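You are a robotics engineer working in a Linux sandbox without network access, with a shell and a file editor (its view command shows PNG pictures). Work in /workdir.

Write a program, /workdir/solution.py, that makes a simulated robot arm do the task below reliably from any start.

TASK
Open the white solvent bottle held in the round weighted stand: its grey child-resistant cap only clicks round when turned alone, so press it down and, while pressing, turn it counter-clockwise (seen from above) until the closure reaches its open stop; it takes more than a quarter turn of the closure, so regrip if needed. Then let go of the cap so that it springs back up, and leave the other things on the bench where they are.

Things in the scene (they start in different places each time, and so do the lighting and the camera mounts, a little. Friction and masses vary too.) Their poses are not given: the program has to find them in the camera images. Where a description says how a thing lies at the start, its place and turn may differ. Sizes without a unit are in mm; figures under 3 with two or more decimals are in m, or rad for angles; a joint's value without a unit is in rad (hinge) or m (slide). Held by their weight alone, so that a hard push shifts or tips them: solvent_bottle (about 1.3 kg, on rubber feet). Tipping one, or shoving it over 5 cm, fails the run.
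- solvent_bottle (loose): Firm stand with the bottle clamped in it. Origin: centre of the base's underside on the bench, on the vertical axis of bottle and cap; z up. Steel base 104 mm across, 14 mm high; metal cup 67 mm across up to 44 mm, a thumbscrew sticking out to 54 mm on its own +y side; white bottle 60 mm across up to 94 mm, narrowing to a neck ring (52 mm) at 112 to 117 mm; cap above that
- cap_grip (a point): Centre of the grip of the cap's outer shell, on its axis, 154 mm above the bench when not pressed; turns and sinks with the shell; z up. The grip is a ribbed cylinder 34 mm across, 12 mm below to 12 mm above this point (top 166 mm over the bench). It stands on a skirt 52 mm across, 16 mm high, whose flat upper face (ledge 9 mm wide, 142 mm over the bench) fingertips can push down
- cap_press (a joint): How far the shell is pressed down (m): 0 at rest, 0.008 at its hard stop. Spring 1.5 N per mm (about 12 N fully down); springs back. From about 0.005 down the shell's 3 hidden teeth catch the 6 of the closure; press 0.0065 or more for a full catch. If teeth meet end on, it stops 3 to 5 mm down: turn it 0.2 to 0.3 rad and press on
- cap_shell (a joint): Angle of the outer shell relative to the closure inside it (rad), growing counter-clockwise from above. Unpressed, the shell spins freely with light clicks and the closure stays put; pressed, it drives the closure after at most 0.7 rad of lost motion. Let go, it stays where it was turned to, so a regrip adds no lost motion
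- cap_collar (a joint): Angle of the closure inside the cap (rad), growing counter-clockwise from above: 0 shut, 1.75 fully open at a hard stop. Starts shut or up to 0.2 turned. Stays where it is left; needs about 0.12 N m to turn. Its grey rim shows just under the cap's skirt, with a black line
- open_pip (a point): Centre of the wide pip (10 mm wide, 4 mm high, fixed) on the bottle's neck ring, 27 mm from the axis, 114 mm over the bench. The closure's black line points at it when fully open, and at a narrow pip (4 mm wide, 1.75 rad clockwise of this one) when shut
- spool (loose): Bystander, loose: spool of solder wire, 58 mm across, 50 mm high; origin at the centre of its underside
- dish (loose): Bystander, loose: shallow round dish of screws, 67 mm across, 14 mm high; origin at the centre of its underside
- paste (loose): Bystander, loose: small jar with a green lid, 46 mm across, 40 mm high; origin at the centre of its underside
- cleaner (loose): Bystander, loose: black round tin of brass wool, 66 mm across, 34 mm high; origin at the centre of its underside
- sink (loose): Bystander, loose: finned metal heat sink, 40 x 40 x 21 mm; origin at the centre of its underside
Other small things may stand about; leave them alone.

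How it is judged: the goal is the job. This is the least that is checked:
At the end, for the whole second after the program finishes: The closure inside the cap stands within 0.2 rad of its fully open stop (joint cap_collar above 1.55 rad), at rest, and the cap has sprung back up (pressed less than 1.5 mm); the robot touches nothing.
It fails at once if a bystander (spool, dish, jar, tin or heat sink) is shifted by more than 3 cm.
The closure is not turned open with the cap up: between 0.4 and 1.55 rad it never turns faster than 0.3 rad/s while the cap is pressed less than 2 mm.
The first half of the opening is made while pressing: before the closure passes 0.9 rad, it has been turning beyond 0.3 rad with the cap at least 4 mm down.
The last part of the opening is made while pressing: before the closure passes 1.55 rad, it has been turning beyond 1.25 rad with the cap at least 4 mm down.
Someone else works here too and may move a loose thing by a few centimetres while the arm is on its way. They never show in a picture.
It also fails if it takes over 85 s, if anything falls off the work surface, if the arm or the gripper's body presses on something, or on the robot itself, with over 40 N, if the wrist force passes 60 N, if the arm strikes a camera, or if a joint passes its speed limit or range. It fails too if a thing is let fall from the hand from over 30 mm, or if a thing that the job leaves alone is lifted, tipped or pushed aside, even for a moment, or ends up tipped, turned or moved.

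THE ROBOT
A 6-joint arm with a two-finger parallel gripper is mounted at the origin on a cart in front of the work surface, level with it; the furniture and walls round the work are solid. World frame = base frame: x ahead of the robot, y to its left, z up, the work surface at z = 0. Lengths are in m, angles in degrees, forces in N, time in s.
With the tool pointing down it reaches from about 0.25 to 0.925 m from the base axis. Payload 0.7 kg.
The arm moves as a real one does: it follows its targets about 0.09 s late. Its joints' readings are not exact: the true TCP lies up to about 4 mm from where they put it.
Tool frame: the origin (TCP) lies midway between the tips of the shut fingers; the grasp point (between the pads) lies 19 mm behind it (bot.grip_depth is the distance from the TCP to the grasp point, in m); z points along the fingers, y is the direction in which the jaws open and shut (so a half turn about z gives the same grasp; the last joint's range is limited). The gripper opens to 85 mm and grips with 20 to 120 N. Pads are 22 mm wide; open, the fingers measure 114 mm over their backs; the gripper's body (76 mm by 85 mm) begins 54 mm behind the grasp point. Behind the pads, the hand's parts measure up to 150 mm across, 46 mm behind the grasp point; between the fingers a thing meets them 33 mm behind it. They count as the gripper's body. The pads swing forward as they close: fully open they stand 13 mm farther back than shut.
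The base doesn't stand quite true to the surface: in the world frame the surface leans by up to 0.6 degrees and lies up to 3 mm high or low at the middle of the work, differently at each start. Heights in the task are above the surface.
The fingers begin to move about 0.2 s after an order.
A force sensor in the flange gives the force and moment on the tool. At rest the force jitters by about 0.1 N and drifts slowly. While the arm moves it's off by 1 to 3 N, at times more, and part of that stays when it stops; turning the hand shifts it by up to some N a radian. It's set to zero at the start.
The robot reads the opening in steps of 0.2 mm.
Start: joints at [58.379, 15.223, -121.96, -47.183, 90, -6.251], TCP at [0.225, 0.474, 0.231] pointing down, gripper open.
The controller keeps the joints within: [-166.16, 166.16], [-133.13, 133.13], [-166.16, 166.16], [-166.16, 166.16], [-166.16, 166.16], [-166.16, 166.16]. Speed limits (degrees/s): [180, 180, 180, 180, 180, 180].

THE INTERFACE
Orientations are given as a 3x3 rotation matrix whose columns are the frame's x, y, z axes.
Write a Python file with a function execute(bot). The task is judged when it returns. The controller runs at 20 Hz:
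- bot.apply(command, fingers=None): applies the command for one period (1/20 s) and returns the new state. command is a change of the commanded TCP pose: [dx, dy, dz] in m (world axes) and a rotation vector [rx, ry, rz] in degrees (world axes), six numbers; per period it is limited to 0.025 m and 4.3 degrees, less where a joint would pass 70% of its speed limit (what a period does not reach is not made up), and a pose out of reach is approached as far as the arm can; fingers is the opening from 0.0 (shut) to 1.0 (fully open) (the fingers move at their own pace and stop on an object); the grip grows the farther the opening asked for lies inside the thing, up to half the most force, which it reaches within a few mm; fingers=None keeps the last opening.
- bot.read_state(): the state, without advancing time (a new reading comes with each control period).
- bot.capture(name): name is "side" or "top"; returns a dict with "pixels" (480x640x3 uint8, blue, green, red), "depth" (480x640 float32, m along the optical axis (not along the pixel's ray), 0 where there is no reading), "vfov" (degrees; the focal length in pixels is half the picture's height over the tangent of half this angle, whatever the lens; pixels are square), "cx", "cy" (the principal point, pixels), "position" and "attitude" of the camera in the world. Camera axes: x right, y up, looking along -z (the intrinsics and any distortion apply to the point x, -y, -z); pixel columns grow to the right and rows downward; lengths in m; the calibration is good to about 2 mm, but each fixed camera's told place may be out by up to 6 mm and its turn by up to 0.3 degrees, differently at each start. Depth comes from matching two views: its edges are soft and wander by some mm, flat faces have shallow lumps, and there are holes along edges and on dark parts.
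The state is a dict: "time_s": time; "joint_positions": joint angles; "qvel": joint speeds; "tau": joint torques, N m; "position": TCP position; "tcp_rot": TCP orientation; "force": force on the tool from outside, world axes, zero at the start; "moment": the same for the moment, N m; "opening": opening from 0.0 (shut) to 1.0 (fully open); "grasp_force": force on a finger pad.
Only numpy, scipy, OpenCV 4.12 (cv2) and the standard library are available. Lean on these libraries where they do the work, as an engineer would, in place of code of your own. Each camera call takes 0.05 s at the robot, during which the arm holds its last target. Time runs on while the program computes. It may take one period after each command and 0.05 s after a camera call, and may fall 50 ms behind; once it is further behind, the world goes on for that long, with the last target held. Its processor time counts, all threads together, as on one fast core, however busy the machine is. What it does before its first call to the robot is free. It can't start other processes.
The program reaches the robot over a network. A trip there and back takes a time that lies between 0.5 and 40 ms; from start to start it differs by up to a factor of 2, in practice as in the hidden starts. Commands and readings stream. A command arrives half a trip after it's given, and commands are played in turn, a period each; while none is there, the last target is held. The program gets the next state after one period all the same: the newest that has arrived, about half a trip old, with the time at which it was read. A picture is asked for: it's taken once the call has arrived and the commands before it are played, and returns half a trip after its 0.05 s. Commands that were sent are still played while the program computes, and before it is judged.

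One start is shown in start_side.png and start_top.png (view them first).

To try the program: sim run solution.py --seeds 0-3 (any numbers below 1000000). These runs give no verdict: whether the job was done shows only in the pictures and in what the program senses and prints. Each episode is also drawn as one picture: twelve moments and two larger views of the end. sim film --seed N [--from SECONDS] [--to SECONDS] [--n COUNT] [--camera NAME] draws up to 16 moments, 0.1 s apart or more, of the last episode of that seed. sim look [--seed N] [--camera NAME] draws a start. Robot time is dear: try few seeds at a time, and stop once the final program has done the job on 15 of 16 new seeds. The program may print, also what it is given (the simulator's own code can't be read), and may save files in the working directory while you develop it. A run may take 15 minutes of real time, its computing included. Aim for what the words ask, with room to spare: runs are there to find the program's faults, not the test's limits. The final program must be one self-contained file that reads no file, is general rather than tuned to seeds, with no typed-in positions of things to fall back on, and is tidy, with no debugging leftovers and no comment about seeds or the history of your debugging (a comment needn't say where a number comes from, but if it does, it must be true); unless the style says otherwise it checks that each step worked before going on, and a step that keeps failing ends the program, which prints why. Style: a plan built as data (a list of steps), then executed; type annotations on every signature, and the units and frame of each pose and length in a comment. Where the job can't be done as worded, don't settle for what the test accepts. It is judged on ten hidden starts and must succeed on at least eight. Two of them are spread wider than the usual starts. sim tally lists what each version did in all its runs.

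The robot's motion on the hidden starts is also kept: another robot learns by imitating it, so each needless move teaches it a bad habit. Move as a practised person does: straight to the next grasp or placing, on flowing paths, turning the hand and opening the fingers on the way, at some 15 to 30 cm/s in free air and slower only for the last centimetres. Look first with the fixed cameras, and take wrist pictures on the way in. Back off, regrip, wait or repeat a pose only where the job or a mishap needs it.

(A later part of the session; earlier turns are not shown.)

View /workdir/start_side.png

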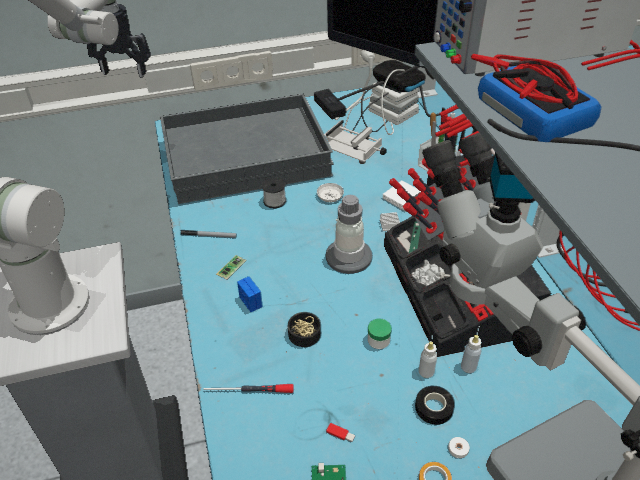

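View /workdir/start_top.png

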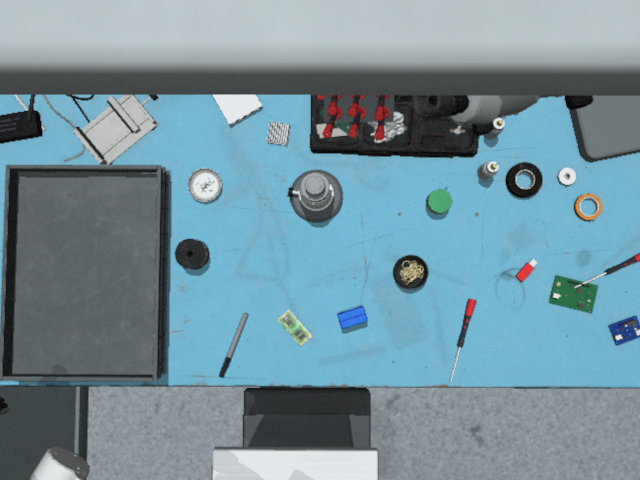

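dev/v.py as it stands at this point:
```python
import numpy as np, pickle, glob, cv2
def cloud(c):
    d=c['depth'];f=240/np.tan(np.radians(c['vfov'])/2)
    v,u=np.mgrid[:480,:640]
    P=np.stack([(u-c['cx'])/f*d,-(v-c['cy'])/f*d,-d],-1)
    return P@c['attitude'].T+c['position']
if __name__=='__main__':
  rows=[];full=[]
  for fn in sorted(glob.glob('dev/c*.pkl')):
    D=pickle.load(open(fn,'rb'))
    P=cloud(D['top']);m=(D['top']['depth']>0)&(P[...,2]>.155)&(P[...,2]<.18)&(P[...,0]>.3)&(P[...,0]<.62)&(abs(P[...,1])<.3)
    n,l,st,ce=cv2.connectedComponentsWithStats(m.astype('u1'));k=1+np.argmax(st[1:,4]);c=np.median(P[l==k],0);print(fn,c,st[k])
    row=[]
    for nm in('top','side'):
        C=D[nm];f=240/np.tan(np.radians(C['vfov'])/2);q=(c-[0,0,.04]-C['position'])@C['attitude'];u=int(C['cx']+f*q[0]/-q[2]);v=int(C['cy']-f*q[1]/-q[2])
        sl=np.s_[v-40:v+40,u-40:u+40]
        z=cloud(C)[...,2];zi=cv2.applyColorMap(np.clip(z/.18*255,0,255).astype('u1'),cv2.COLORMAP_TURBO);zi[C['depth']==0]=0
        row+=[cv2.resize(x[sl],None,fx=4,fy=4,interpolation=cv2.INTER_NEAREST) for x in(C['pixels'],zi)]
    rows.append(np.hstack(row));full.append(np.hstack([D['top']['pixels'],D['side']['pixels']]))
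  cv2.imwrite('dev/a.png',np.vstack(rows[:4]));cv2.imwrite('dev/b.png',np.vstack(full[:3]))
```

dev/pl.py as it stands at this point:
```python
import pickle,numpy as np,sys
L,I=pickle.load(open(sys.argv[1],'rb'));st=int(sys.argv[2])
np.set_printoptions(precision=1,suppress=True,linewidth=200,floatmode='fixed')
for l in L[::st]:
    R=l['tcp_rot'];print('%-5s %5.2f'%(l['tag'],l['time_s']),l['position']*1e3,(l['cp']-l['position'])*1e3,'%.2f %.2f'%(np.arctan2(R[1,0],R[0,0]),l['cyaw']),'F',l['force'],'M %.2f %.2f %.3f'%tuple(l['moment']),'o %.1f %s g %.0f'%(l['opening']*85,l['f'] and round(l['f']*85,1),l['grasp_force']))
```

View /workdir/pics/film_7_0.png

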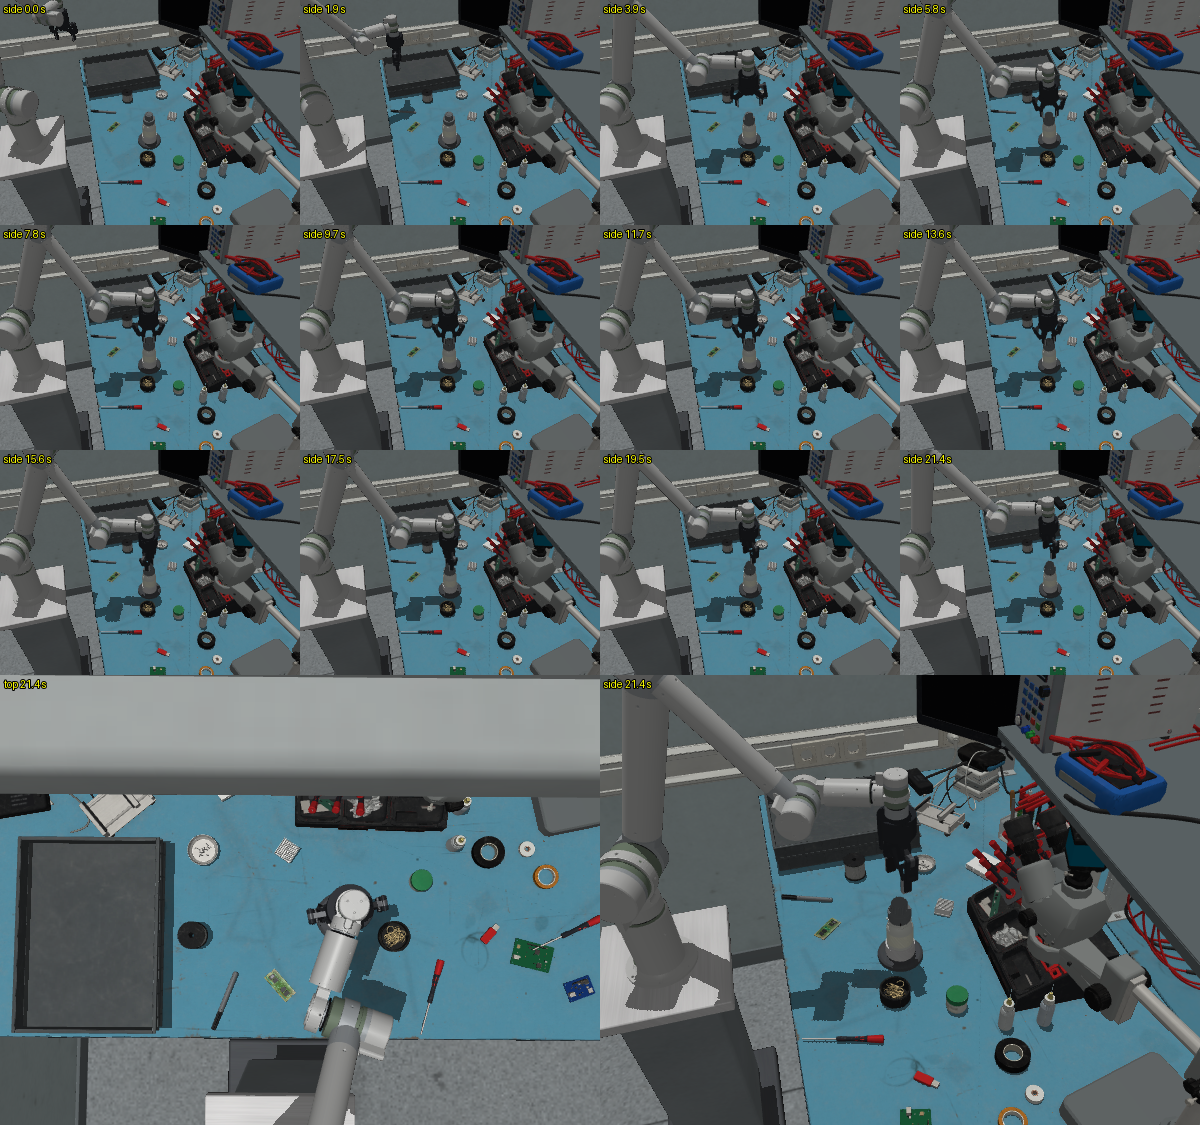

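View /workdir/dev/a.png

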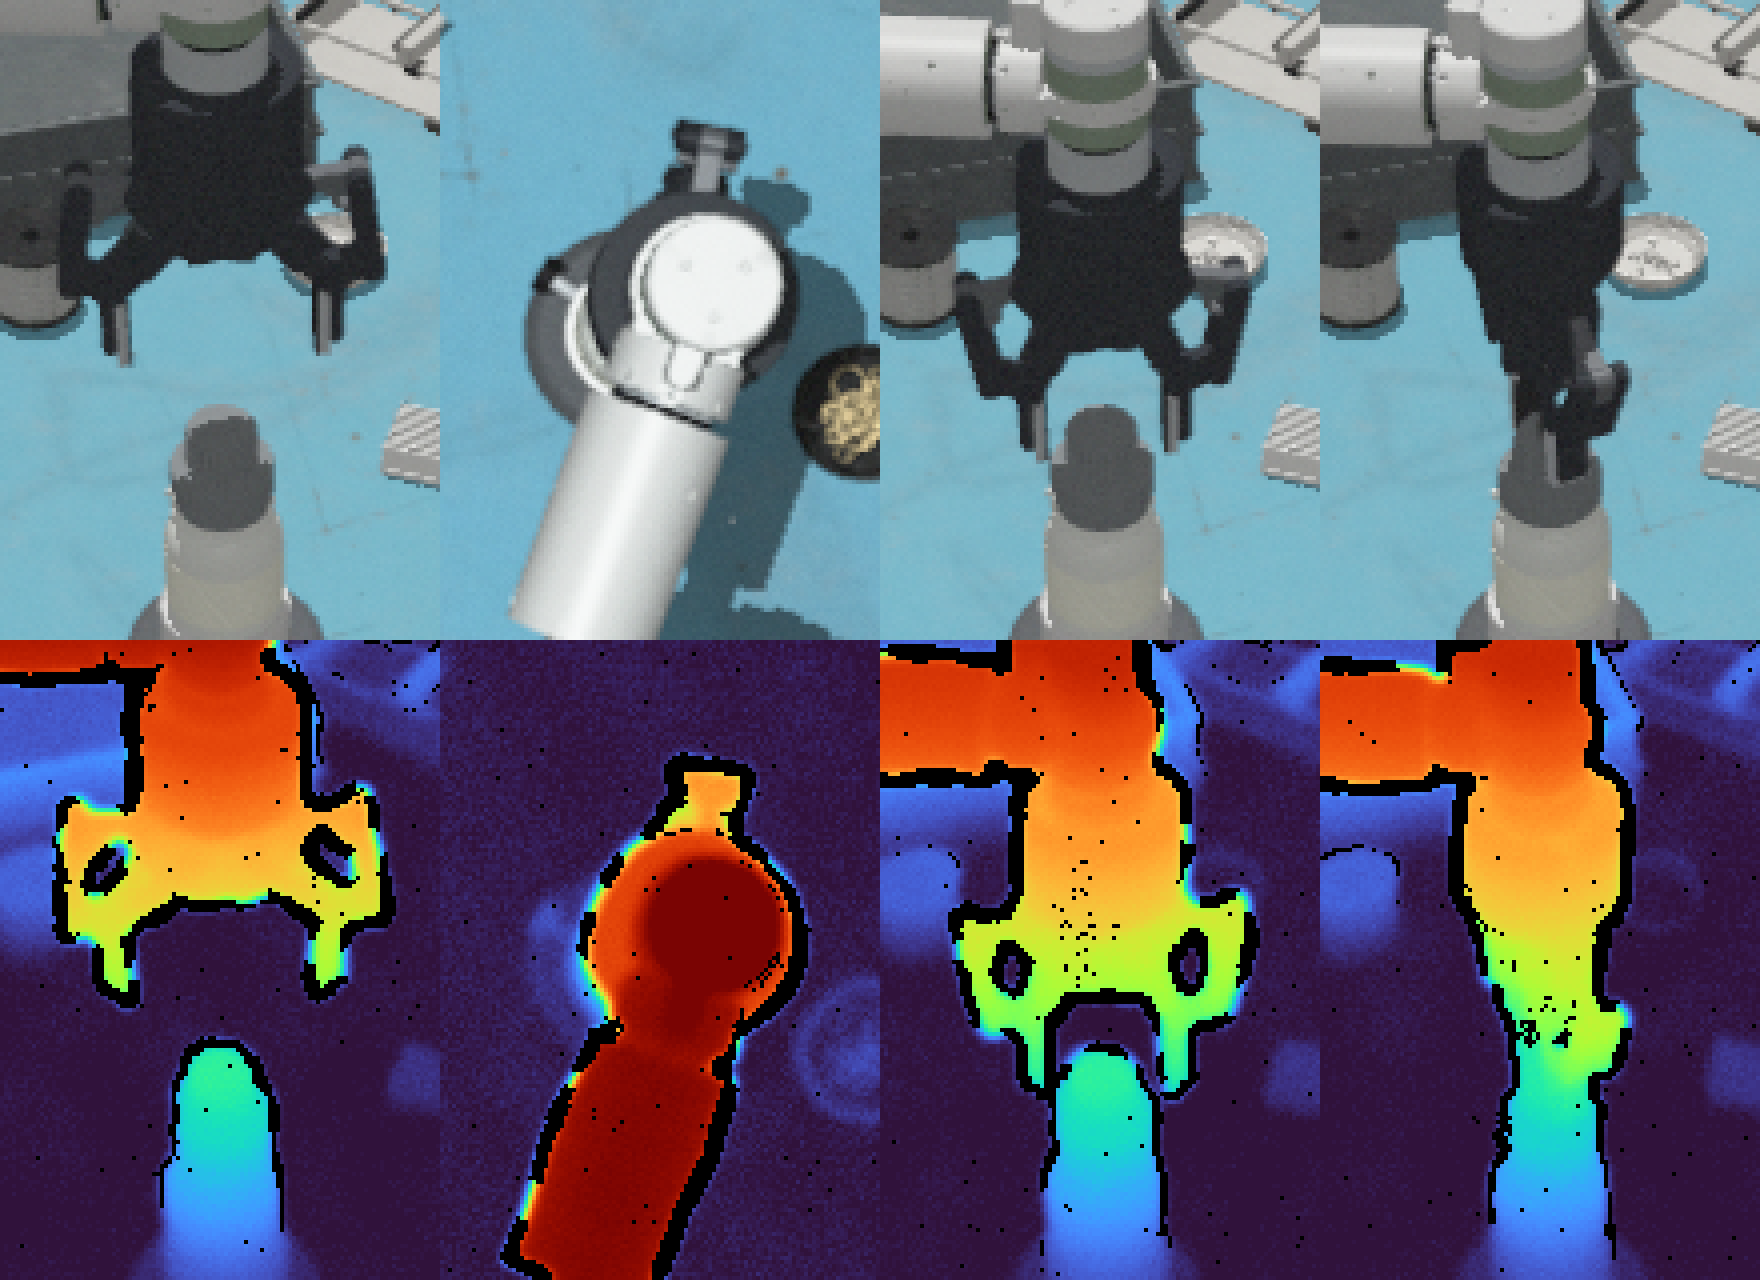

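```bash
cd /workdir; cat > dev/hp.py <<'E'
import pickle,numpy as np,sys,cv2
sys.path.insert(0,'dev')
from v import cloud
from scipy.optimize import least_squares
L,I=pickle.load(open('dev/exp.pk','rb'))
ims=[]
for k in (2,4,5,6,7,3):
    C=I[k];s=C['s'];P=cloud(C)[C['depth']>0]-s['position']
    P=P[(np.hypot(P[:,0],P[:,1])<.08)&(P[:,2]>-.01)&(P[:,2]<.3)]
    out=[]
    for a,b in((.10,.14),(.155,.175),(.175,.2)):
        Q=P[(P[:,2]>a)&(P[:,2]<b)&(np.hypot(P[:,0],P[:,1])<.05)]
        if len(Q)>10:
            r=least_squares(lambda x:np.hypot(*(Q[:,:2]-x[:2]).T)-x[2],[0,0,.03],loss='soft_l1',f_scale=.001);out.append(np.round(r.x*1e3,1))
    print(k,out)
    im=np.full((900,700,3),255,'u1');T=P@s['tcp_rot']
    for z in range(0,300,10):cv2.line(im,(0,899-3*z),(700,899-3*z),(200,200,200) if z%50 else (100,100,100))
    for r in range(0,80,10):cv2.line(im,(3*r,0),(3*r,900),(200,200,200))
    for p,t in zip(P,T):
        col=(0,0,255) if abs(t[1])<.02 else (255,0,0)
        cv2.circle(im,(int(3000*np.hypot(*p[:2])),int(899-3000*p[2])),1,col,-1)
        cv2.circle(im,(int(470+3000*t[1]),int(899-3000*p[2])),1,(0,int(np.clip(128+t[0]*3000,0,255)),int(np.clip(128-t[0]*3000,0,255))),-1)
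    ims.append(im)
cv2.imwrite('dev/a.png',np.hstack([ims[0],ims[2],ims[5][:,:250]]))
E
python3 dev/hp.py
```

View /workdir/dev/a.png

```text
2 [array([ 3.3, 15.6, 41.8]), array([-0.7, -4.7, 31. ]), array([ 0.8,  0.4, 22.1])]
4 [array([-0.4,  6.2, 38.2]), array([-0.6, -4.5, 31.5]), array([ 0.8,  4.1, 23.6])]
5 [array([-0.5,  8.7, 39.7]), array([-1.9, -5.4, 31.2]), array([ 0.8,  3.9, 22.9])]
6 [array([ 0.5, -6.7, 30.4]), array([-3.6, -3.9, 31.1]), array([-2. ,  4. , 22.3])]
7 [array([ 0.7, -1.7, 33.9]), array([-2.5, -5. , 30.8]), array([-2.6,  0.3, 21. ])]
3 [array([ 5.8, -6.9, 39.9]), array([ 5.3, -3.2, 33.9]), array([ 4.2, -3.4, 30.2])]
```

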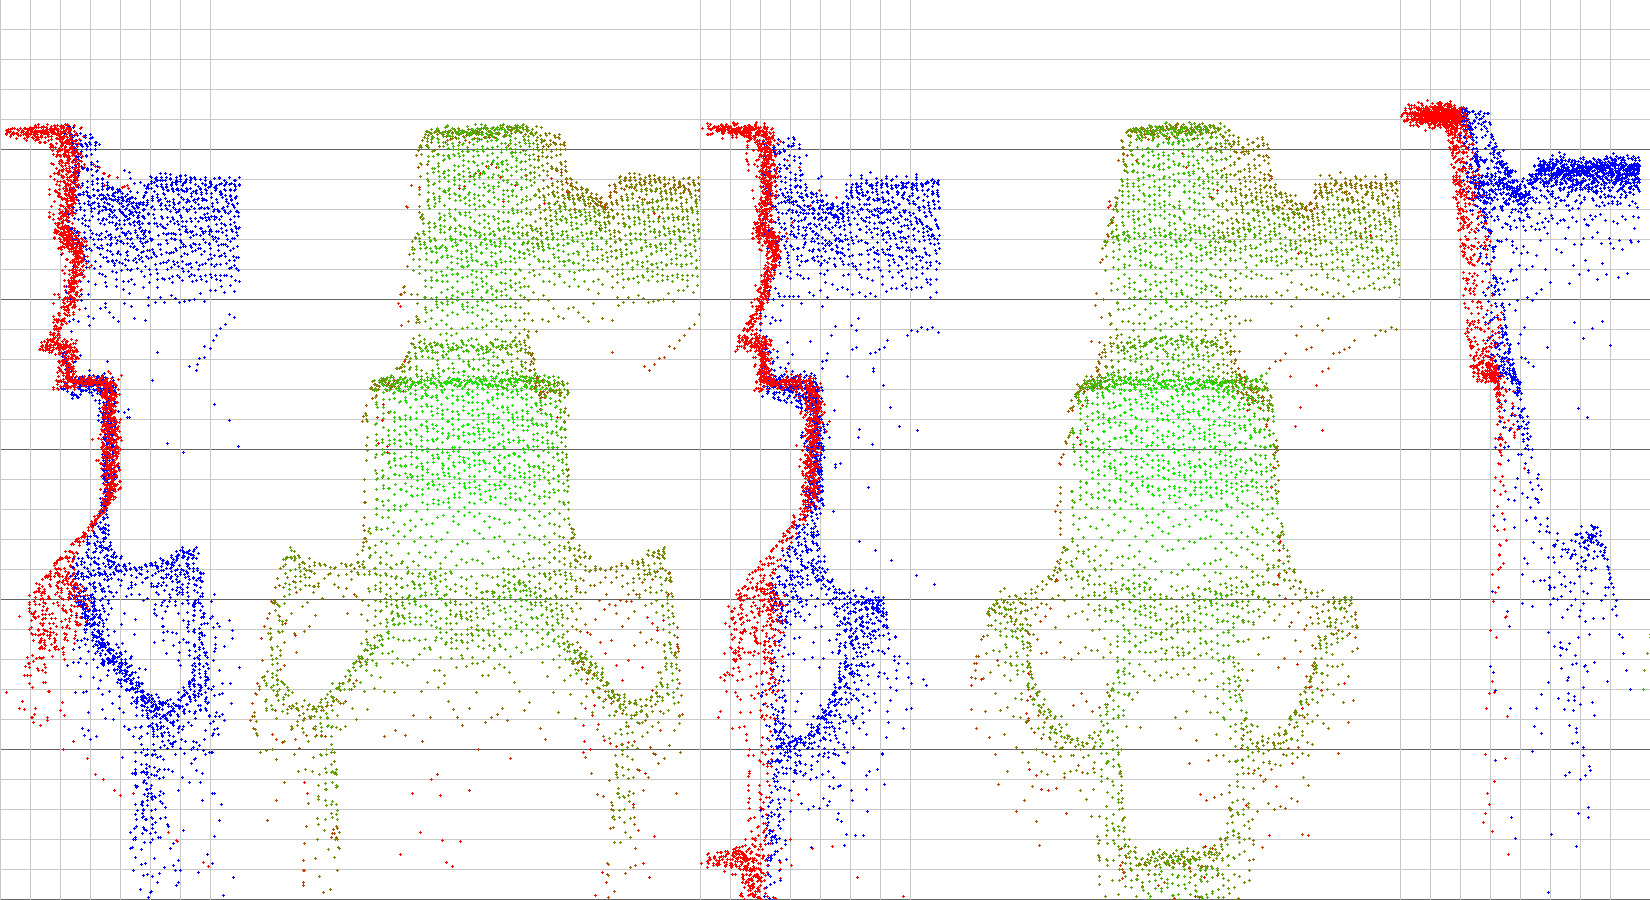

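```bash
cd /workdir; cat > solution.py <<'E'
"""Open the child-resistant cap of the solvent bottle: grip, press, turn to the stop, let go.

Units are m, rad, s, N and N m. Positions are in the world (robot base) frame unless a
comment says otherwise. The tool always points down; its yaw is the heading of the tool's
x axis about world z, counter-clockwise from above.
"""
from dataclasses import dataclass, field
from typing import Any, Callable, Iterator, Optional

import cv2
import numpy as np
from scipy import ndimage
from scipy.optimize import least_squares
from scipy.spatial.transform import Rotation

Array = np.ndarray
Picture = dict[str, Any]

PERIOD = 0.05  # s
JAW_SPAN = 0.085  # m between the pads when fully open
WRIST_LIMIT = np.radians(160.0)  # rad, usable range of the last joint
UP = np.array([0.0, 0.0, 1.0])  # world
LEVEL = np.array([1.0, 1.0, 0.0])  # keeps the horizontal part of a world vector
MAX_TRIES = 3

# Outlines of bodies of revolution, bottom to top, as (radius, height) in m.
# Bottle in its stand: heights above the stand's underside.
BOTTLE_OUTLINE = 1e-3 * np.array([
    [52, 14], [33.5, 14], [33.5, 44], [30, 44], [30, 94], [26, 112],
    [26, 142], [17, 142], [17, 166], [0, 166]])
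# Gripper housing and wrist: heights above the TCP.
HAND_OUTLINE = 1e-3 * np.array([
    [37.5, 135], [37.5, 174], [22.5, 174], [22.5, 200], [24, 210], [24, 257], [0, 257]])

# TCP heights, m above the stand's underside.
HOVER_HEIGHT = 0.195
GRIP_HEIGHT = 0.148

# Gaps between the pads, m.
GAP_CLEAR = 0.060
GAP_SQUEEZE = 0.027
GAP_HOLDING = (0.028, 0.037)

TRAVEL_SPEED = 0.28  # m/s
TRAVEL_TURN_RATE = 1.35  # rad/s
NEAR_SPEED = 0.12  # m/s, close to the cap

CAP_SPRING = 1500.0  # N/m
CAP_CAUGHT = 0.0060  # m of press from which the teeth are taken as caught
PRESS_FORCE = 17.0  # N, enough to seat the shell on its hard stop
SIDE_FORCE_LIMIT = 15.0  # N

TURN_FAST = 1.0  # rad/s
TURN_SLOW = 0.3  # rad/s, for meeting the stop
LEAST_TRAVEL = 1.55  # rad from the closure's start to its stop
MOST_TURN = 3.0  # rad of the hand in one grip: tooth clash, lost motion and full travel
DRIVE_TORQUE = 0.06  # N m, above which the closure is being driven
STOP_RISE = 0.08  # N m over the running torque that marks the stop
TORQUE_LIMIT = 0.45  # N m


class StepFailed(Exception):
    """A step's check showed that it did not work."""


# ---------------------------------------------------------------- seeing

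def point_cloud(picture: Picture) -> Array:
    """World points (n x 3, m) of a depth picture, without the smeared pixels along edges."""
    depth = picture["depth"]
    spread = cv2.morphologyEx(depth, cv2.MORPH_GRADIENT, np.ones((3, 3), np.uint8))
    rows, cols = np.nonzero((depth > 0) & (spread < 0.02))
    d = depth[rows, cols]
    focal = 0.5 * depth.shape[0] / np.tan(np.radians(picture["vfov"]) / 2)
    local = np.column_stack([(cols - picture["cx"]) * d / focal, (picture["cy"] - rows) * d / focal, -d])
    return local @ picture["attitude"].T + picture["position"]


def in_column(points: Array, origin: Array, radius: float, low: float, high: float) -> Array:
    """The points within radius of the vertical through origin and low to high above it (m)."""
    points = points[(points[:, 2] > origin[2] + low) & (points[:, 2] < origin[2] + high)]
    return points[np.linalg.norm(points[:, :2] - origin[:2], axis=1) < radius]


def outline_distance(origin: Array, points: Array, outline: Array) -> Array:
    """Signed distance (m) of world points from an upright body of revolution at origin."""
    local = points - origin
    section = np.column_stack([np.hypot(local[:, 0], local[:, 1]), local[:, 2]])
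    edges = np.diff(outline, axis=0)
    offsets = section[:, None] - outline[:-1]
    along = np.clip((offsets * edges).sum(axis=2) / (edges ** 2).sum(axis=1), 0, 1)
    offsets -= along[..., None] * edges
    distances = np.hypot(offsets[..., 0], offsets[..., 1])
    sides = np.sign(offsets[..., 0] * edges[:, 1] - offsets[..., 1] * edges[:, 0])
    nearest = np.arange(len(points)), distances.argmin(axis=1)
    return distances[nearest] * sides[nearest]


def fit_outline(points: Array, outline: Array, guess: Array) -> tuple[Array, float]:
    """Origin (world, m) that lays the outline on the points, and the share of them it explains."""
    if len(points) < 100:
        return guess, 0.0
    points = points[::1 + len(points) // 700]
    fit = least_squares(outline_distance, guess, args=(points, outline), loss="soft_l1",
                        f_scale=0.0015, x_scale=0.01, ftol=1e-3, max_nfev=15)
    return fit.x, float(np.mean(np.abs(fit.fun) < 0.004))


def tall_spots(points: Array) -> Iterator[Array]:
    """Places on the bench (world, m) of free-standing things about as tall as the bottle."""
    cell, reach = 0.01, 0.9  # m
    points = in_column(points, np.zeros(3), reach, 0.09, 0.185)
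    counts = np.histogram2d(points[:, 0], points[:, 1], round(2 * reach / cell), [[-reach, reach]] * 2)[0]
    core = ndimage.uniform_filter(counts, 7) * 7 ** 2
    surroundings = ndimage.uniform_filter(counts, 13) * 13 ** 2 - core
    score = ndimage.gaussian_filter(core - 2 * surroundings, 1.0)
    peaks = np.argwhere((score == ndimage.maximum_filter(score, 9)) & (score > 40))
    for peak in sorted(peaks, key=lambda p: -score[tuple(p)])[:6]:
        yield np.append((peak + 0.5) * cell - reach, 0.0)


def locate_bottle(points: Array) -> Optional[Array]:
    """Centre of the stand's underside (world as this camera has it, m), or None if not seen."""
    for origin in tall_spots(points):
        for radius in (0.055, 0.045):
            body = in_column(points, origin, radius, 0.055, 0.175)
            origin, share = fit_outline(body, BOTTLE_OUTLINE, origin)
        cap_top = in_column(points, origin, 0.02, 0.160, 0.172)
        if share > 0.75 and abs(origin[2]) < 0.02 and len(cap_top) > 20:
            return origin
    return None


def locate_hand(points: Array, tcp: Array) -> Optional[Array]:
    """The TCP (world as this camera has it, m) near its reported place, or None if not seen."""
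    for margin in (0.012, 0.005):
        housing = in_column(points, tcp, 0.0375 + margin, 0.138, 0.190)
        wrist = in_column(points, tcp, 0.024 + margin, 0.190, 0.272)
        tcp, share = fit_outline(np.vstack([housing, wrist]), HAND_OUTLINE, tcp)
    return tcp if share > 0.75 else None


# ---------------------------------------------------------------- moving and feeling

def tool_down(yaw: float) -> Array:
    """World orientation of the downward tool at this yaw (rad)."""
    return Rotation.from_euler("xz", [np.pi, yaw]).as_matrix()


def progress(duration: float, ramp: float) -> Array:
    """Shares of a move done after each period: cruising for duration, eased over ramp (s)."""
    speed = np.convolve(np.ones(max(1, int(np.ceil(duration / PERIOD)))), np.hanning(round(ramp / PERIOD) + 2)[1:-1])
    return np.cumsum(speed) / speed.sum()


class Arm:
    """Keeps the commanded pose and turns the force sensor's readings into contact loads."""

    def __init__(self, bot: Any) -> None:
        self.bot = bot
        self.state = bot.read_state()
        self.target = self.position  # commanded TCP, world, m
        self.target_rot = np.array(self.state["tcp_rot"])  # commanded orientation, world
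        self.target_yaw = float(np.arctan2(self.target_rot[1, 0], self.target_rot[0, 0]))
        self.start_yaw = self.target_yaw
        self.free_torques: list[tuple[float, float]] = []  # (yaw, reading) with nothing touched
        self.force_offset = 0j  # sensor offset that turns with the hand, x + iy at zero yaw, N
        self.lift_offset = 0.0  # N
        self.torque_offset = np.zeros(1)  # polynomial in yaw, N m

    @property
    def position(self) -> Array:
        """Measured TCP, world, m."""
        return np.array(self.state["position"])

    @property
    def yaw(self) -> float:
        """Measured yaw (rad), unwrapped to lie near the commanded one."""
        rot = self.state["tcp_rot"]
        return self.target_yaw + float(np.angle(complex(rot[0, 0], rot[1, 0]) * np.exp(-1j * self.target_yaw)))

    @property
    def gap(self) -> float:
        """Distance between the pads, m."""
        return self.state["opening"] * JAW_SPAN

    @property
    def force(self) -> Array:
        """Contact force on the tool, world, N."""
        side = self.force_offset * (np.exp(1j * self.yaw) - np.exp(1j * self.start_yaw))
        return self.state["force"] - np.array([side.real, side.imag, self.lift_offset])

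    @property
    def torque(self) -> float:
        """Torque resisting a counter-clockwise turn, N m."""
        return float(np.polyval(self.torque_offset, self.yaw) - self.state["moment"][2])

    def command(self, position: Array, yaw: float, gap: Optional[float] = None) -> None:
        """One period towards a TCP position (world, m), a yaw (rad) and a pad gap (m)."""
        rot = tool_down(yaw)
        turn = Rotation.from_matrix(rot @ self.target_rot.T).as_rotvec(degrees=True)
        self.state = self.bot.apply(np.concatenate([position - self.target, turn]),
                                    None if gap is None else gap / JAW_SPAN)
        self.target, self.target_rot, self.target_yaw = position, rot, yaw

    def comply(self, push: float, turn_rate: float = 0.0, gap: Optional[float] = None) -> None:
        """One period of turning (rad/s) and pushing down (N) while giving way sideways."""
        force = self.force
        side = force * LEVEL
        size = float(np.linalg.norm(side))
        if size > SIDE_FORCE_LIMIT:
            raise StepFailed(f"the cap pushes the hand sideways with {size:.0f} N")
        velocity = 0.0012 * side * max(0.0, 1.0 - 1.0 / max(size, 1e-6))  # m/s
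        if push > 0:
            shortfall = push - force[2]
            velocity[2] = -0.0006 * shortfall - 0.002 * max(0.0, shortfall - 5.0)
        self.command(self.target + velocity * PERIOD, self.target_yaw + turn_rate * PERIOD, gap)

    def tare(self) -> None:
        """Learn the sensor's offsets with the hand free and well turned from its start."""
        readings = []
        for _ in range(3):
            self.command(self.target, self.target_yaw)
            readings.append(self.state["force"])
        force = np.mean(readings, axis=0)
        self.force_offset = complex(*force[:2]) / (np.exp(1j * self.yaw) - np.exp(1j * self.start_yaw))
        self.lift_offset = force[2]
        self.torque_offset = np.polyfit(*np.transpose(self.free_torques), 2)


@dataclass
class Job:
    """What the steps know and hand on to each other."""
    arm: Arm
    bottle: Array = field(default_factory=lambda: np.zeros(3))  # stand's underside, world, m
    camera_error: Array = field(default_factory=lambda: np.zeros(3))  # side camera minus arm, world, m
    grip_yaw: float = 0.0  # rad
    rest_z: float = 0.0  # world z of the TCP holding the unpressed cap, m
    turned: float = 0.0  # rad turned while pressing, over all grips
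    driven: float = 0.0  # rad of that with the closure following

    @property
    def press(self) -> float:
        """How far the held cap is pressed down, m."""
        return self.rest_z - self.arm.position[2]


# ---------------------------------------------------------------- steps

def find_bottle(job: Job) -> None:
    """Find the bottle with both cameras, and a grip whose fingers leave the side view clear."""
    side, top = job.arm.bot.capture("side"), job.arm.bot.capture("top")
    sightings = [locate_bottle(point_cloud(picture)) for picture in (side, top)]
    sightings = [origin for origin in sightings if origin is not None]
    if not sightings:
        raise StepFailed("neither camera sees the bottle")
    agreeing = [origin for origin in sightings if np.linalg.norm(origin - sightings[0]) < 0.03]
    job.bottle = np.mean(agreeing, axis=0)
    to_camera = side["position"] - job.bottle
    job.grip_yaw = float(np.arctan2(to_camera[1], to_camera[0]))


def move_above_cap(job: Job) -> None:
    """Go straight to above the cap, winding the wrist clockwise on the way."""
    arm = job.arm
    start, start_yaw = arm.target, arm.target_yaw
    way = job.bottle + HOVER_HEIGHT * UP - start
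    turn = job.grip_yaw - start_yaw
    for share in progress(max(np.linalg.norm(way) / TRAVEL_SPEED, abs(turn) / TRAVEL_TURN_RATE), 0.6):
        arm.command(start + share * way, start_yaw + share * turn, JAW_SPAN)
        arm.free_torques.append((arm.yaw, arm.state["moment"][2]))
    arm.tare()
    if np.linalg.norm(arm.position - arm.target) > 0.015:
        raise StepFailed("the hand did not arrive above the cap")


def line_up(job: Job) -> None:
    """See hand and bottle in one picture, so that the camera's and the arm's errors cancel."""
    points = point_cloud(job.arm.bot.capture("side"))
    tcp = np.array(job.arm.bot.read_state()["position"])
    hand = locate_hand(points, tcp)
    bottle = locate_bottle(in_column(points, job.bottle, 0.2, 0.0, 0.185))
    if hand is None or bottle is None:
        raise StepFailed(f"the side camera does not see the {'hand' if hand is None else 'bottle'}")
    job.camera_error = hand - tcp
    job.bottle = bottle - job.camera_error


def lower_round_cap(job: Job) -> None:
    """Curve down until the fingers stand on both sides of the cap's grip."""
    arm = job.arm
    start = arm.target
    way = job.bottle + GRIP_HEIGHT * UP - start
    for share in progress(np.linalg.norm(way) / NEAR_SPEED, 0.35):
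        across = 1 - (1 - share) ** 4
        arm.command(start + way * [across, across, share], job.grip_yaw, GAP_CLEAR)
        if arm.force[2] > 8.0:
            raise StepFailed("a finger landed on something")
    expected = job.bottle + job.camera_error
    body = in_column(point_cloud(arm.bot.capture("side")), expected, 0.05, 0.055, 0.135)
    seen, share = fit_outline(body, BOTTLE_OUTLINE, expected)
    if share < 0.6 or np.linalg.norm((seen - expected) * LEVEL) > 0.006:
        raise StepFailed("the bottle is no longer between the fingers")


def grip_cap(job: Job) -> None:
    """Close on the ribbed grip, letting the cap centre the hand."""
    arm = job.arm
    for gap in np.linspace(0.040, GAP_SQUEEZE, 7):
        arm.comply(0.0, gap=gap)
    for _ in range(20):
        if arm.state["grasp_force"] > 30.0:
            break
        arm.comply(0.0)
    if arm.state["grasp_force"] <= 30.0 or not GAP_HOLDING[0] < arm.gap < GAP_HOLDING[1]:
        raise StepFailed(f"the fingers stopped {1e3 * arm.gap:.0f} mm apart, not on the cap's grip")
    job.rest_z = arm.position[2] + max(0.0, arm.force[2]) / CAP_SPRING


def press_cap(job: Job) -> None:
    """Push the shell down to its hard stop, or onto the teeth if they meet end on."""
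    arm = job.arm
    for _ in range(60):
        arm.comply(PRESS_FORCE)
        if arm.force[2] > 12.0 or job.press > 0.014:
            break
    if arm.force[2] <= 12.0 or job.press < 0.002:
        raise StepFailed(f"the cap sank {1e3 * job.press:.1f} mm under {arm.force[2]:.0f} N")


def turn_to_stop(job: Job) -> None:
    """Turn counter-clockwise while pressing, slowing for the stop, until the torque rises."""
    arm = job.arm
    first_yaw = arm.yaw
    running: list[float] = []  # torques while the closure follows, N m
    rate = 0.0
    for _ in range(round(15.0 / PERIOD)):
        caught = job.press > CAP_CAUGHT
        near_stop = job.driven > LEAST_TRAVEL - 0.3
        wanted = TURN_SLOW if near_stop else TURN_FAST if caught else 0.5 * TURN_FAST
        rate += float(np.clip(wanted - rate, -0.2, 0.2))
        before = arm.yaw
        arm.comply(PRESS_FORCE, rate)
        job.turned += arm.yaw - before
        if caught and arm.torque > DRIVE_TORQUE:
            job.driven += arm.yaw - before
            running.append(arm.torque)
        if near_stop and len(running) > 10 and arm.torque > np.median(running[-30:]) + STOP_RISE:
            return
        if arm.torque > TORQUE_LIMIT:
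            if caught and job.turned > LEAST_TRAVEL - 0.1:
                return
            raise StepFailed(f"the cap jammed after {job.turned:.2f} rad")
        if arm.yaw - first_yaw > MOST_TURN or abs(np.radians(arm.state["joint_positions"][5])) > WRIST_LIMIT:
            break
    raise StepFailed(f"no open stop was felt after {job.turned:.2f} rad")


def let_go(job: Job) -> None:
    """Ease off, open so that the cap springs up, and rise clear of it."""
    arm = job.arm
    start, yaw = arm.target, arm.yaw
    eased = arm.position + max(0.0, min(job.press, 0.006)) * UP
    for period in range(1, 30):
        arm.command(start + min(1.0, period / 5) * (eased - start), yaw, JAW_SPAN)
        if arm.gap > GAP_HOLDING[1]:
            break
    else:
        raise StepFailed("the fingers did not open")
    start = arm.target
    rise = max(0.0, job.bottle[2] + HOVER_HEIGHT + 0.005 - start[2])
    for share in progress(rise / NEAR_SPEED, 0.35):
        arm.command(start + share * rise * UP, yaw)
    if arm.position[2] < job.bottle[2] + HOVER_HEIGHT - 0.015:
        raise StepFailed("the hand did not rise clear of the cap")


# ---------------------------------------------------------------- plan

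@dataclass(frozen=True)
class Step:
    name: str
    action: Callable[[Job], None]
    retry_from: str  # the step at which the plan resumes if this one fails
    at_cap: bool = False  # the hand must let go and rise before resuming


PLAN = [
    Step("find", find_bottle, retry_from="find"),
    Step("approach", move_above_cap, retry_from="approach"),
    Step("line up", line_up, retry_from="line up"),
    Step("lower", lower_round_cap, retry_from="line up", at_cap=True),
    Step("grip", grip_cap, retry_from="line up", at_cap=True),
    Step("press", press_cap, retry_from="line up", at_cap=True),
    Step("turn", turn_to_stop, retry_from="approach", at_cap=True),
    Step("let go", let_go, retry_from="let go"),
]


def execute(bot: Any) -> None:
    """Run the plan; a step that fails MAX_TRIES times ends the program."""
    job = Job(Arm(bot))
    names = [step.name for step in PLAN]
    failures = dict.fromkeys(names, 0)
    index = 0
    while index < len(PLAN):
        step = PLAN[index]
        try:
            step.action(job)
            index += 1
        except StepFailed as failure:
            failures[step.name] += 1
            print(f"Step '{step.name}' failed: {failure}.")
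            if step.at_cap:
                try:
                    let_go(job)
                except StepFailed as stuck:
                    print(f"Giving up: {stuck}.")
                    return
            if failures[step.name] >= MAX_TRIES:
                print(f"Giving up: step '{step.name}' failed {MAX_TRIES} times.")
                return
            index = names.index(step.retry_from)
    print(f"Cap open: the closure met its stop after {job.driven:.2f} rad.")
E
cat > dev/t.py <<'E'
import sys,pickle,glob,time,numpy as np
sys.path.insert(0,'.');import solution as S
np.set_printoptions(precision=1,suppress=True)
o=S.fit_outline
def f(p,ou,g):
    r=o(p,ou,g);print('      fit',len(p),r[0]*1e3,round(r[1],2));return r
if len(sys.argv)>1:S.fit_outline=f
for fn in sorted(glob.glob('dev/c*.pkl')):
    D=pickle.load(open(fn,'rb'))
    for n in('top','top2','side'):
        t=time.time();P=S.point_cloud(D[n]);t1=time.time();b=S.locate_bottle(P);print(fn,n,b if b is None else b*1e3,'%.3f %.3f'%(t1-t,time.time()-t1))
L,I=pickle.load(open('dev/exp.pk','rb'))
for C in I[2:]:
    P=S.point_cloud(C);h=S.locate_hand(P,C['s']['position']);b=S.locate_bottle(P);print(C['name'],h if h is None else (h-C['s']['position'])*1e3,b if b is None else b*1e3)
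E
python3 dev/t.py v
```

```text
      fit 464 [537.8  -5.1  -0.9] 0.92
      fit 464 [537.8  -5.1  -0.9] 0.92
dev/c0_876.pkl top [537.8  -5.1  -0.9] 0.025 0.023
      fit 462 [537.9  -4.7  -0.6] 0.95
      fit 462 [537.9  -4.8  -0.7] 0.96
dev/c0_876.pkl top2 [537.9  -4.8  -0.7] 0.013 0.017
      fit 2214 [  7.9 -24.1  48.2] 0.51
      fit 1750 [  4.8 -25.   55. ] 0.51
      fit 882 [545.5 -10.9  -3.8] 0.84
      fit 902 [545.5 -11.   -3.8] 0.83
dev/c0_876.pkl side [545.5 -11.   -3.8] 0.010 0.046
      fit 433 [593.5  -0.8   1.1] 0.92
      fit 433 [593.4  -0.8   1.1] 0.92
dev/c1_878.pkl top [593.4  -0.8   1.1] 0.016 0.014
      fit 427 [592.   -1.3   0. ] 0.95
      fit 427 [592.   -1.3   0. ] 0.95
dev/c1_878.pkl top2 [592.   -1.3   0. ] 0.009 0.013
      fit 2262 [ 11.2 -21.2  30.6] 0.48
      fit 2164 [  9.5 -20.3  57.2] 0.55
      fit 828 [591.6   5.8   3. ] 0.92
      fit 801 [591.6   5.7   3. ] 0.92
dev/c1_878.pkl side [591.6   5.7   3. ] 0.006 0.049
      fit 392 [ 449.7 -151.4   -0.4] 0.93
      fit 392 [ 449.7 -151.3   -0.5] 0.93
dev/c2_877.pkl top [ 449.7 -151.3   -0.5] 0.006 0.016
      fit 465 [ 446.4 -151.9    0.2] 0.92
      fit 465 [ 446.3 -152.     0.3] 0.93
dev/c2_877.pkl top2 [ 446.3 -152.     0.3] 0.007 0.015
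      fit 914 [ 455.4 -144.5   -7.4] 0.93
      fit 978 [ 455.6 -144.6   -7.4] 0.93
dev/c2_877.pkl side [ 455.6 -144.6   -7.4] 0.006 0.020
      fit 393 [ 530.2 -131.8    5.3] 0.97
      fit 416 [ 530.3 -131.9    5.7] 0.92
dev/c3_875.pkl top [ 530.3 -131.9    5.7] 0.010 0.018
      fit 429 [ 528.7 -132.4    4.3] 0.96
      fit 441 [ 528.7 -132.4    4.4] 0.93
dev/c3_875.pkl top2 [ 528.7 -132.4    4.4] 0.013 0.018
      fit 968 [ 523.7 -124.9   -0. ] 0.93
      fit 968 [ 523.7 -124.9   -0. ] 0.93
dev/c3_875.pkl side [ 523.7 -124.9   -0. ] 0.011 0.020
      fit 516 [622.3 108.4  -0.8] 0.96
      fit 516 [622.3 108.4  -0.8] 0.96
dev/c4_919.pkl top [622.3 108.4  -0.8] 0.008 0.015
      fit 500 [622.6 106.8  -1.5] 0.95
      fit 500 [622.6 106.8  -1.5] 0.95
dev/c4_919.pkl top2 [622.6 106.8  -1.5] 0.013 0.017
      fit 2299 [  4.2 -27.7  46.8] 0.47
      fit 1846 [  1.7 -28.8  60.2] 0.55
      fit 754 [622.2 107.4   4.1] 0.9
      fit 725 [622.1 107.2   4.1] 0.91
dev/c4_919.pkl side [622.1 107.2   4.1] 0.007 0.043
      fit 467 [498.1 -41.4  -5.8] 0.93
      fit 467 [498.1 -41.4  -5.8] 0.93
dev/c5_922.pkl top [498.1 -41.4  -5.8] 0.006 0.016
      fit 478 [499.1 -40.6  -7. ] 0.91
      fit 478 [499.1 -40.6  -7. ] 0.92
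dev/c5_922.pkl top2 [499.1 -40.6  -7. ] 0.007 0.017
      fit 918 [494.  -40.4   5.5] 0.93
      fit 880 [494.1 -40.4   5.5] 0.92
dev/c5_922.pkl side [494.1 -40.4   5.5] 0.006 0.020
      fit 2130 [ 525.4 -126.7  201.5] 0.89
      fit 2067 [ 526.  -126.8  201.4] 0.94
      fit 2282 [  7.1 -23.9  19.3] 0.5
      fit 2143 [  7.3 -20.9  52.1] 0.56
      fit 934 [ 523.2 -125.7    0.4] 0.95
      fit 933 [ 523.3 -125.6    0.4] 0.95
side [-0.7  0.9 -1.7] [ 523.3 -125.6    0.4]
      fit 1283 [ 522.4 -128.4  206.8] 0.79
      fit 1209 [ 523.5 -130.9  206.9] 0.86
top [-3.3 -3.2  3.9] None
      fit 1928 [ 526.1 -127.1  149.5] 0.9
      fit 1864 [ 526.8 -127.2  149.6] 0.92
      fit 2332 [  6.9 -23.7  24.9] 0.45
      fit 2224 [  7.1 -20.5  57.2] 0.53
      fit 967 [ 524.1 -125.7    0.8] 0.93
      fit 954 [ 524.1 -125.7    0.8] 0.92
side [ 0.4  1.1 -1.7] [ 524.1 -125.7    0.8]
      fit 2095 [ 524.5 -127.   150.7] 0.87
      fit 2025 [ 525.3 -127.   150.6] 0.93
      fit 2327 [  7.4 -22.6  23.5] 0.48
      fit 2218 [  8.4 -19.2  57.7] 0.56
      fit 1042 [ 524.5 -125.6   -0.1] 0.92
      fit 1043 [ 524.4 -125.6   -0.1] 0.92
side [-0.   0.9 -1.4] [ 524.4 -125.6   -0.1]
      fit 2014 [ 526.7 -122.   143.2] 0.88
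      fit 1974 [ 527.3 -122.   143.1] 0.91
      fit 2313 [  7.1 -23.2  19.1] 0.48
      fit 2181 [  8.6 -23.6  21.9] 0.45
      fit 820 [ 529.2 -122.9   -5.8] 0.85
      fit 855 [ 529.1 -122.6   -5.5] 0.86
side [-2.9  1.9 -1.6] [ 529.1 -122.6   -5.5]
      fit 2115 [ 527.2 -116.6  211.3] 0.89
      fit 2073 [ 527.5 -116.7  211.1] 0.92
      fit 2353 [  8.3 -22.7  22.5] 0.46
      fit 2224 [  9.3 -19.1  55.7] 0.59
      fit 916 [ 528.2 -121.9   -0.9] 0.94
      fit 921 [ 528.3 -121.8   -0.9] 0.94
side [-2.2  1.3 -1.6] [ 528.3 -121.8   -0.9]
```

```bash
cd /workdir; python3 - <<'E'
s=open('solution.py').read()
s=s.replace("""    cell, reach = 0.01, 0.9  # m
    points = in_column(points, np.zeros(3), reach, 0.09, 0.185)
""","""    cell, too_near, reach = 0.01, 0.2, 0.9  # m
    points = in_column(points, np.zeros(3), reach, 0.09, 0.185)
    points = points[np.hypot(points[:, 0], points[:, 1]) > too_near]
""")
open('solution.py','w').write(s)
E
cat > dev/tail.py <<'E'

import pickle as _pk, os as _os
_exec=execute
def execute(bot):
    L=[];I=[];tag=['']; J=[]
    class B:
        def read_state(s): return bot.read_state()
        def capture(s,n):
            C=bot.capture(n);I.append(dict(C,name=n,s=bot.read_state()));return C
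        def apply(s,c,f=None):
            j=J[0];a=j.arm
            L.append(dict(a.state,tag=tag[0],cp=a.target,cyaw=a.target_yaw,f=f,F=a.force,T=a.torque,yaw=a.yaw,press=j.press,driven=j.driven,turned=j.turned))
            return bot.apply(c,f)
    ev=[]
    def wrap(st):
        def act(job):
            J[:]=[job];tag[0]=st.name
            try: st.action(job)
            finally: ev.append('%s@%.1f'%(st.name,job.arm.state['time_s']))
            if st.name in('find','line up'): print(st.name,np.round(job.bottle*1e3,1),'camerr',np.round(job.camera_error*1e3,1))
        return Step(st.name,act,st.retry_from,st.at_cap)
    PLAN[:]=[wrap(s) for s in PLAN]
    _exec(B())
    for i in range(6): bot.apply(np.zeros(6))
    B().capture('side')
    j=J[0];b=locate_bottle(point_cloud(I[-1]))
    print(' '.join(ev))
    T=[l for l in L if l['tag']=='turn'];G=[l for l in L if l['tag'] in('grip','press')];E=[l for l in L if l['tag']=='let go']
    sf=lambda X:max(np.hypot(*l['F'][:2]) for l in X)
    if T and E: print('bottle moved',np.round((b-j.camera_error-j.bottle)*1e3,1),'side F grip %.1f turn %.1f go %.1f'%(sf(G),sf(T),sf(E)),'Fz max %.1f min %.1f'%(max(l['F'][2] for l in T),min(l['F'][2] for l in E)),'press start %.1f end %.1f'%(T[0]['press']*1e3,T[-1]['press']*1e3),'turned %.2f T run %.2f stop %.2f peak %.2f'%(j.turned,np.median([l['T'] for l in T[-30:]]),E[0]['T'],max(l['T'] for l in E)),'tcp-axis',np.round((G[-1]['position']-j.bottle)[:2]*1e3,1),np.round((T[-1]['position']-j.bottle)[:2]*1e3,1))
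    name='/workdir/dev/r_%d_%d.pk'%(round(j.bottle[0]*1e3),round(j.bottle[1]*1e3));_pk.dump((L,I),open(name,'wb'));print(name)
E
cat > dev/run.sh <<'E'
cd /workdir; cat solution.py dev/tail.py $2 > dev/rec.py; sim run dev/rec.py --seeds $1
E
cat > dev/pl.py <<'E'
import pickle,numpy as np,sys
L,I=pickle.load(open(sys.argv[1],'rb'));st=int(sys.argv[2])
np.set_printoptions(precision=1,suppress=True,linewidth=200,floatmode='fixed')
for l in [l for l in L if l['tag']!='approach' and (len(sys.argv)<4 or l['tag'] in sys.argv[3])][::st]:
    print('%-5s %5.2f'%(l['tag'],l['time_s']),l['position']*1e3,(l['cp']-l['position'])*1e3,'%.2f'%(l['yaw']),'F',l['F'],'T %.3f p %.1f d %.2f'%(l['T'],max(l['press']*1e3,-9),l['driven']),'o %.1f g %.0f'%(l['opening']*85,l['grasp_force']))
E
bash dev/run.sh 0-2
```

```text
seed 0: ran (10.37 s, 0.08 s of it while the program computed)
  peaks (forces smoothed over 0.04 s; joint_speed as a share of its limit): {'wrist_N': 18.7, 'joint_speed': 0.31}
  printed:
    find [ 525.4 -128.     2.1] camerr [0. 0. 0.]
    line up [ 525.  -126.6    1.7] camerr [-0.9  1.4 -1.9]
    Cap open: the closure met its stop after 1.65 rad.
    find@0.0 approach@3.4 line up@3.4 lower@4.2 grip@4.8 press@5.2 turn@7.6 let go@8.7
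    bottle moved [-0.9  0.   0.2] side F grip 6.3 turn 8.1 go 5.9 Fz max 19.0 min -1.2 press start 7.6 end 7.9 turned 1.68 T run 0.14 stop 0.27 peak 0.34 tcp-axis [ 0.3 -0.6] [ 0.2 -0.1]
    /workdir/dev/r_525_-127.pk
seed 1: ran (10.73 s, 0.13 s of it while the program computed)
  peaks (forces smoothed over 0.04 s; joint_speed as a share of its limit): {'wrist_N': 21.17, 'joint_speed': 0.31}
  printed:
    find [541.4  -8.2  -2.3] camerr [0. 0. 0.]
    line up [539.6  -9.2  -2.1] camerr [ 5.9 -2.4 -3. ]
    Cap open: the closure met its stop after 1.77 rad.
    find@0.0 approach@3.1 line up@3.1 lower@3.8 grip@4.4 press@4.9 turn@8.0 let go@9.0
    bottle moved [ 0.6 -0.1  0.6] side F grip 5.6 turn 6.4 go 6.7 Fz max 21.6 min -1.9 press start 7.8 end 7.9 turned 2.17 T run 0.13 stop 0.21 peak 0.27 tcp-axis [0.4 0.2] [0.6 1.2]
    /workdir/dev/r_540_-9.pk
seed 2: ran (10.57 s, 0.12 s of it while the program computed)
  peaks (forces smoothed over 0.04 s; joint_speed as a share of its limit): {'wrist_N': 26.42, 'joint_speed': 0.31}
  printed:
    find [591.7   1.4   1.3] camerr [0. 0. 0.]
    line up [589.    1.5  -1.8] camerr [2.7 3.6 4. ]
    Cap open: the closure met its stop after 1.70 rad.
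    find@0.0 approach@3.1 line up@3.1 lower@4.0 grip@4.6 press@5.3 turn@7.8 let go@8.9
    bottle moved [0.8 0.1 0.5] side F grip 7.7 turn 8.7 go 5.3 Fz max 25.8 min -2.2 press start 9.1 end 9.5 turned 1.83 T run 0.15 stop 0.26 peak 0.33 tcp-axis [-1.3  0.4] [-5.6 -0.7]
    /workdir/dev/r_589_2.pk
seed 0 drawn, picture: /workdir/pics/film_10_0.png
seed 1 drawn, picture: /workdir/pics/film_10_1.png
seed 2 drawn, picture: /workdir/pics/film_10_2.png
3 run
```

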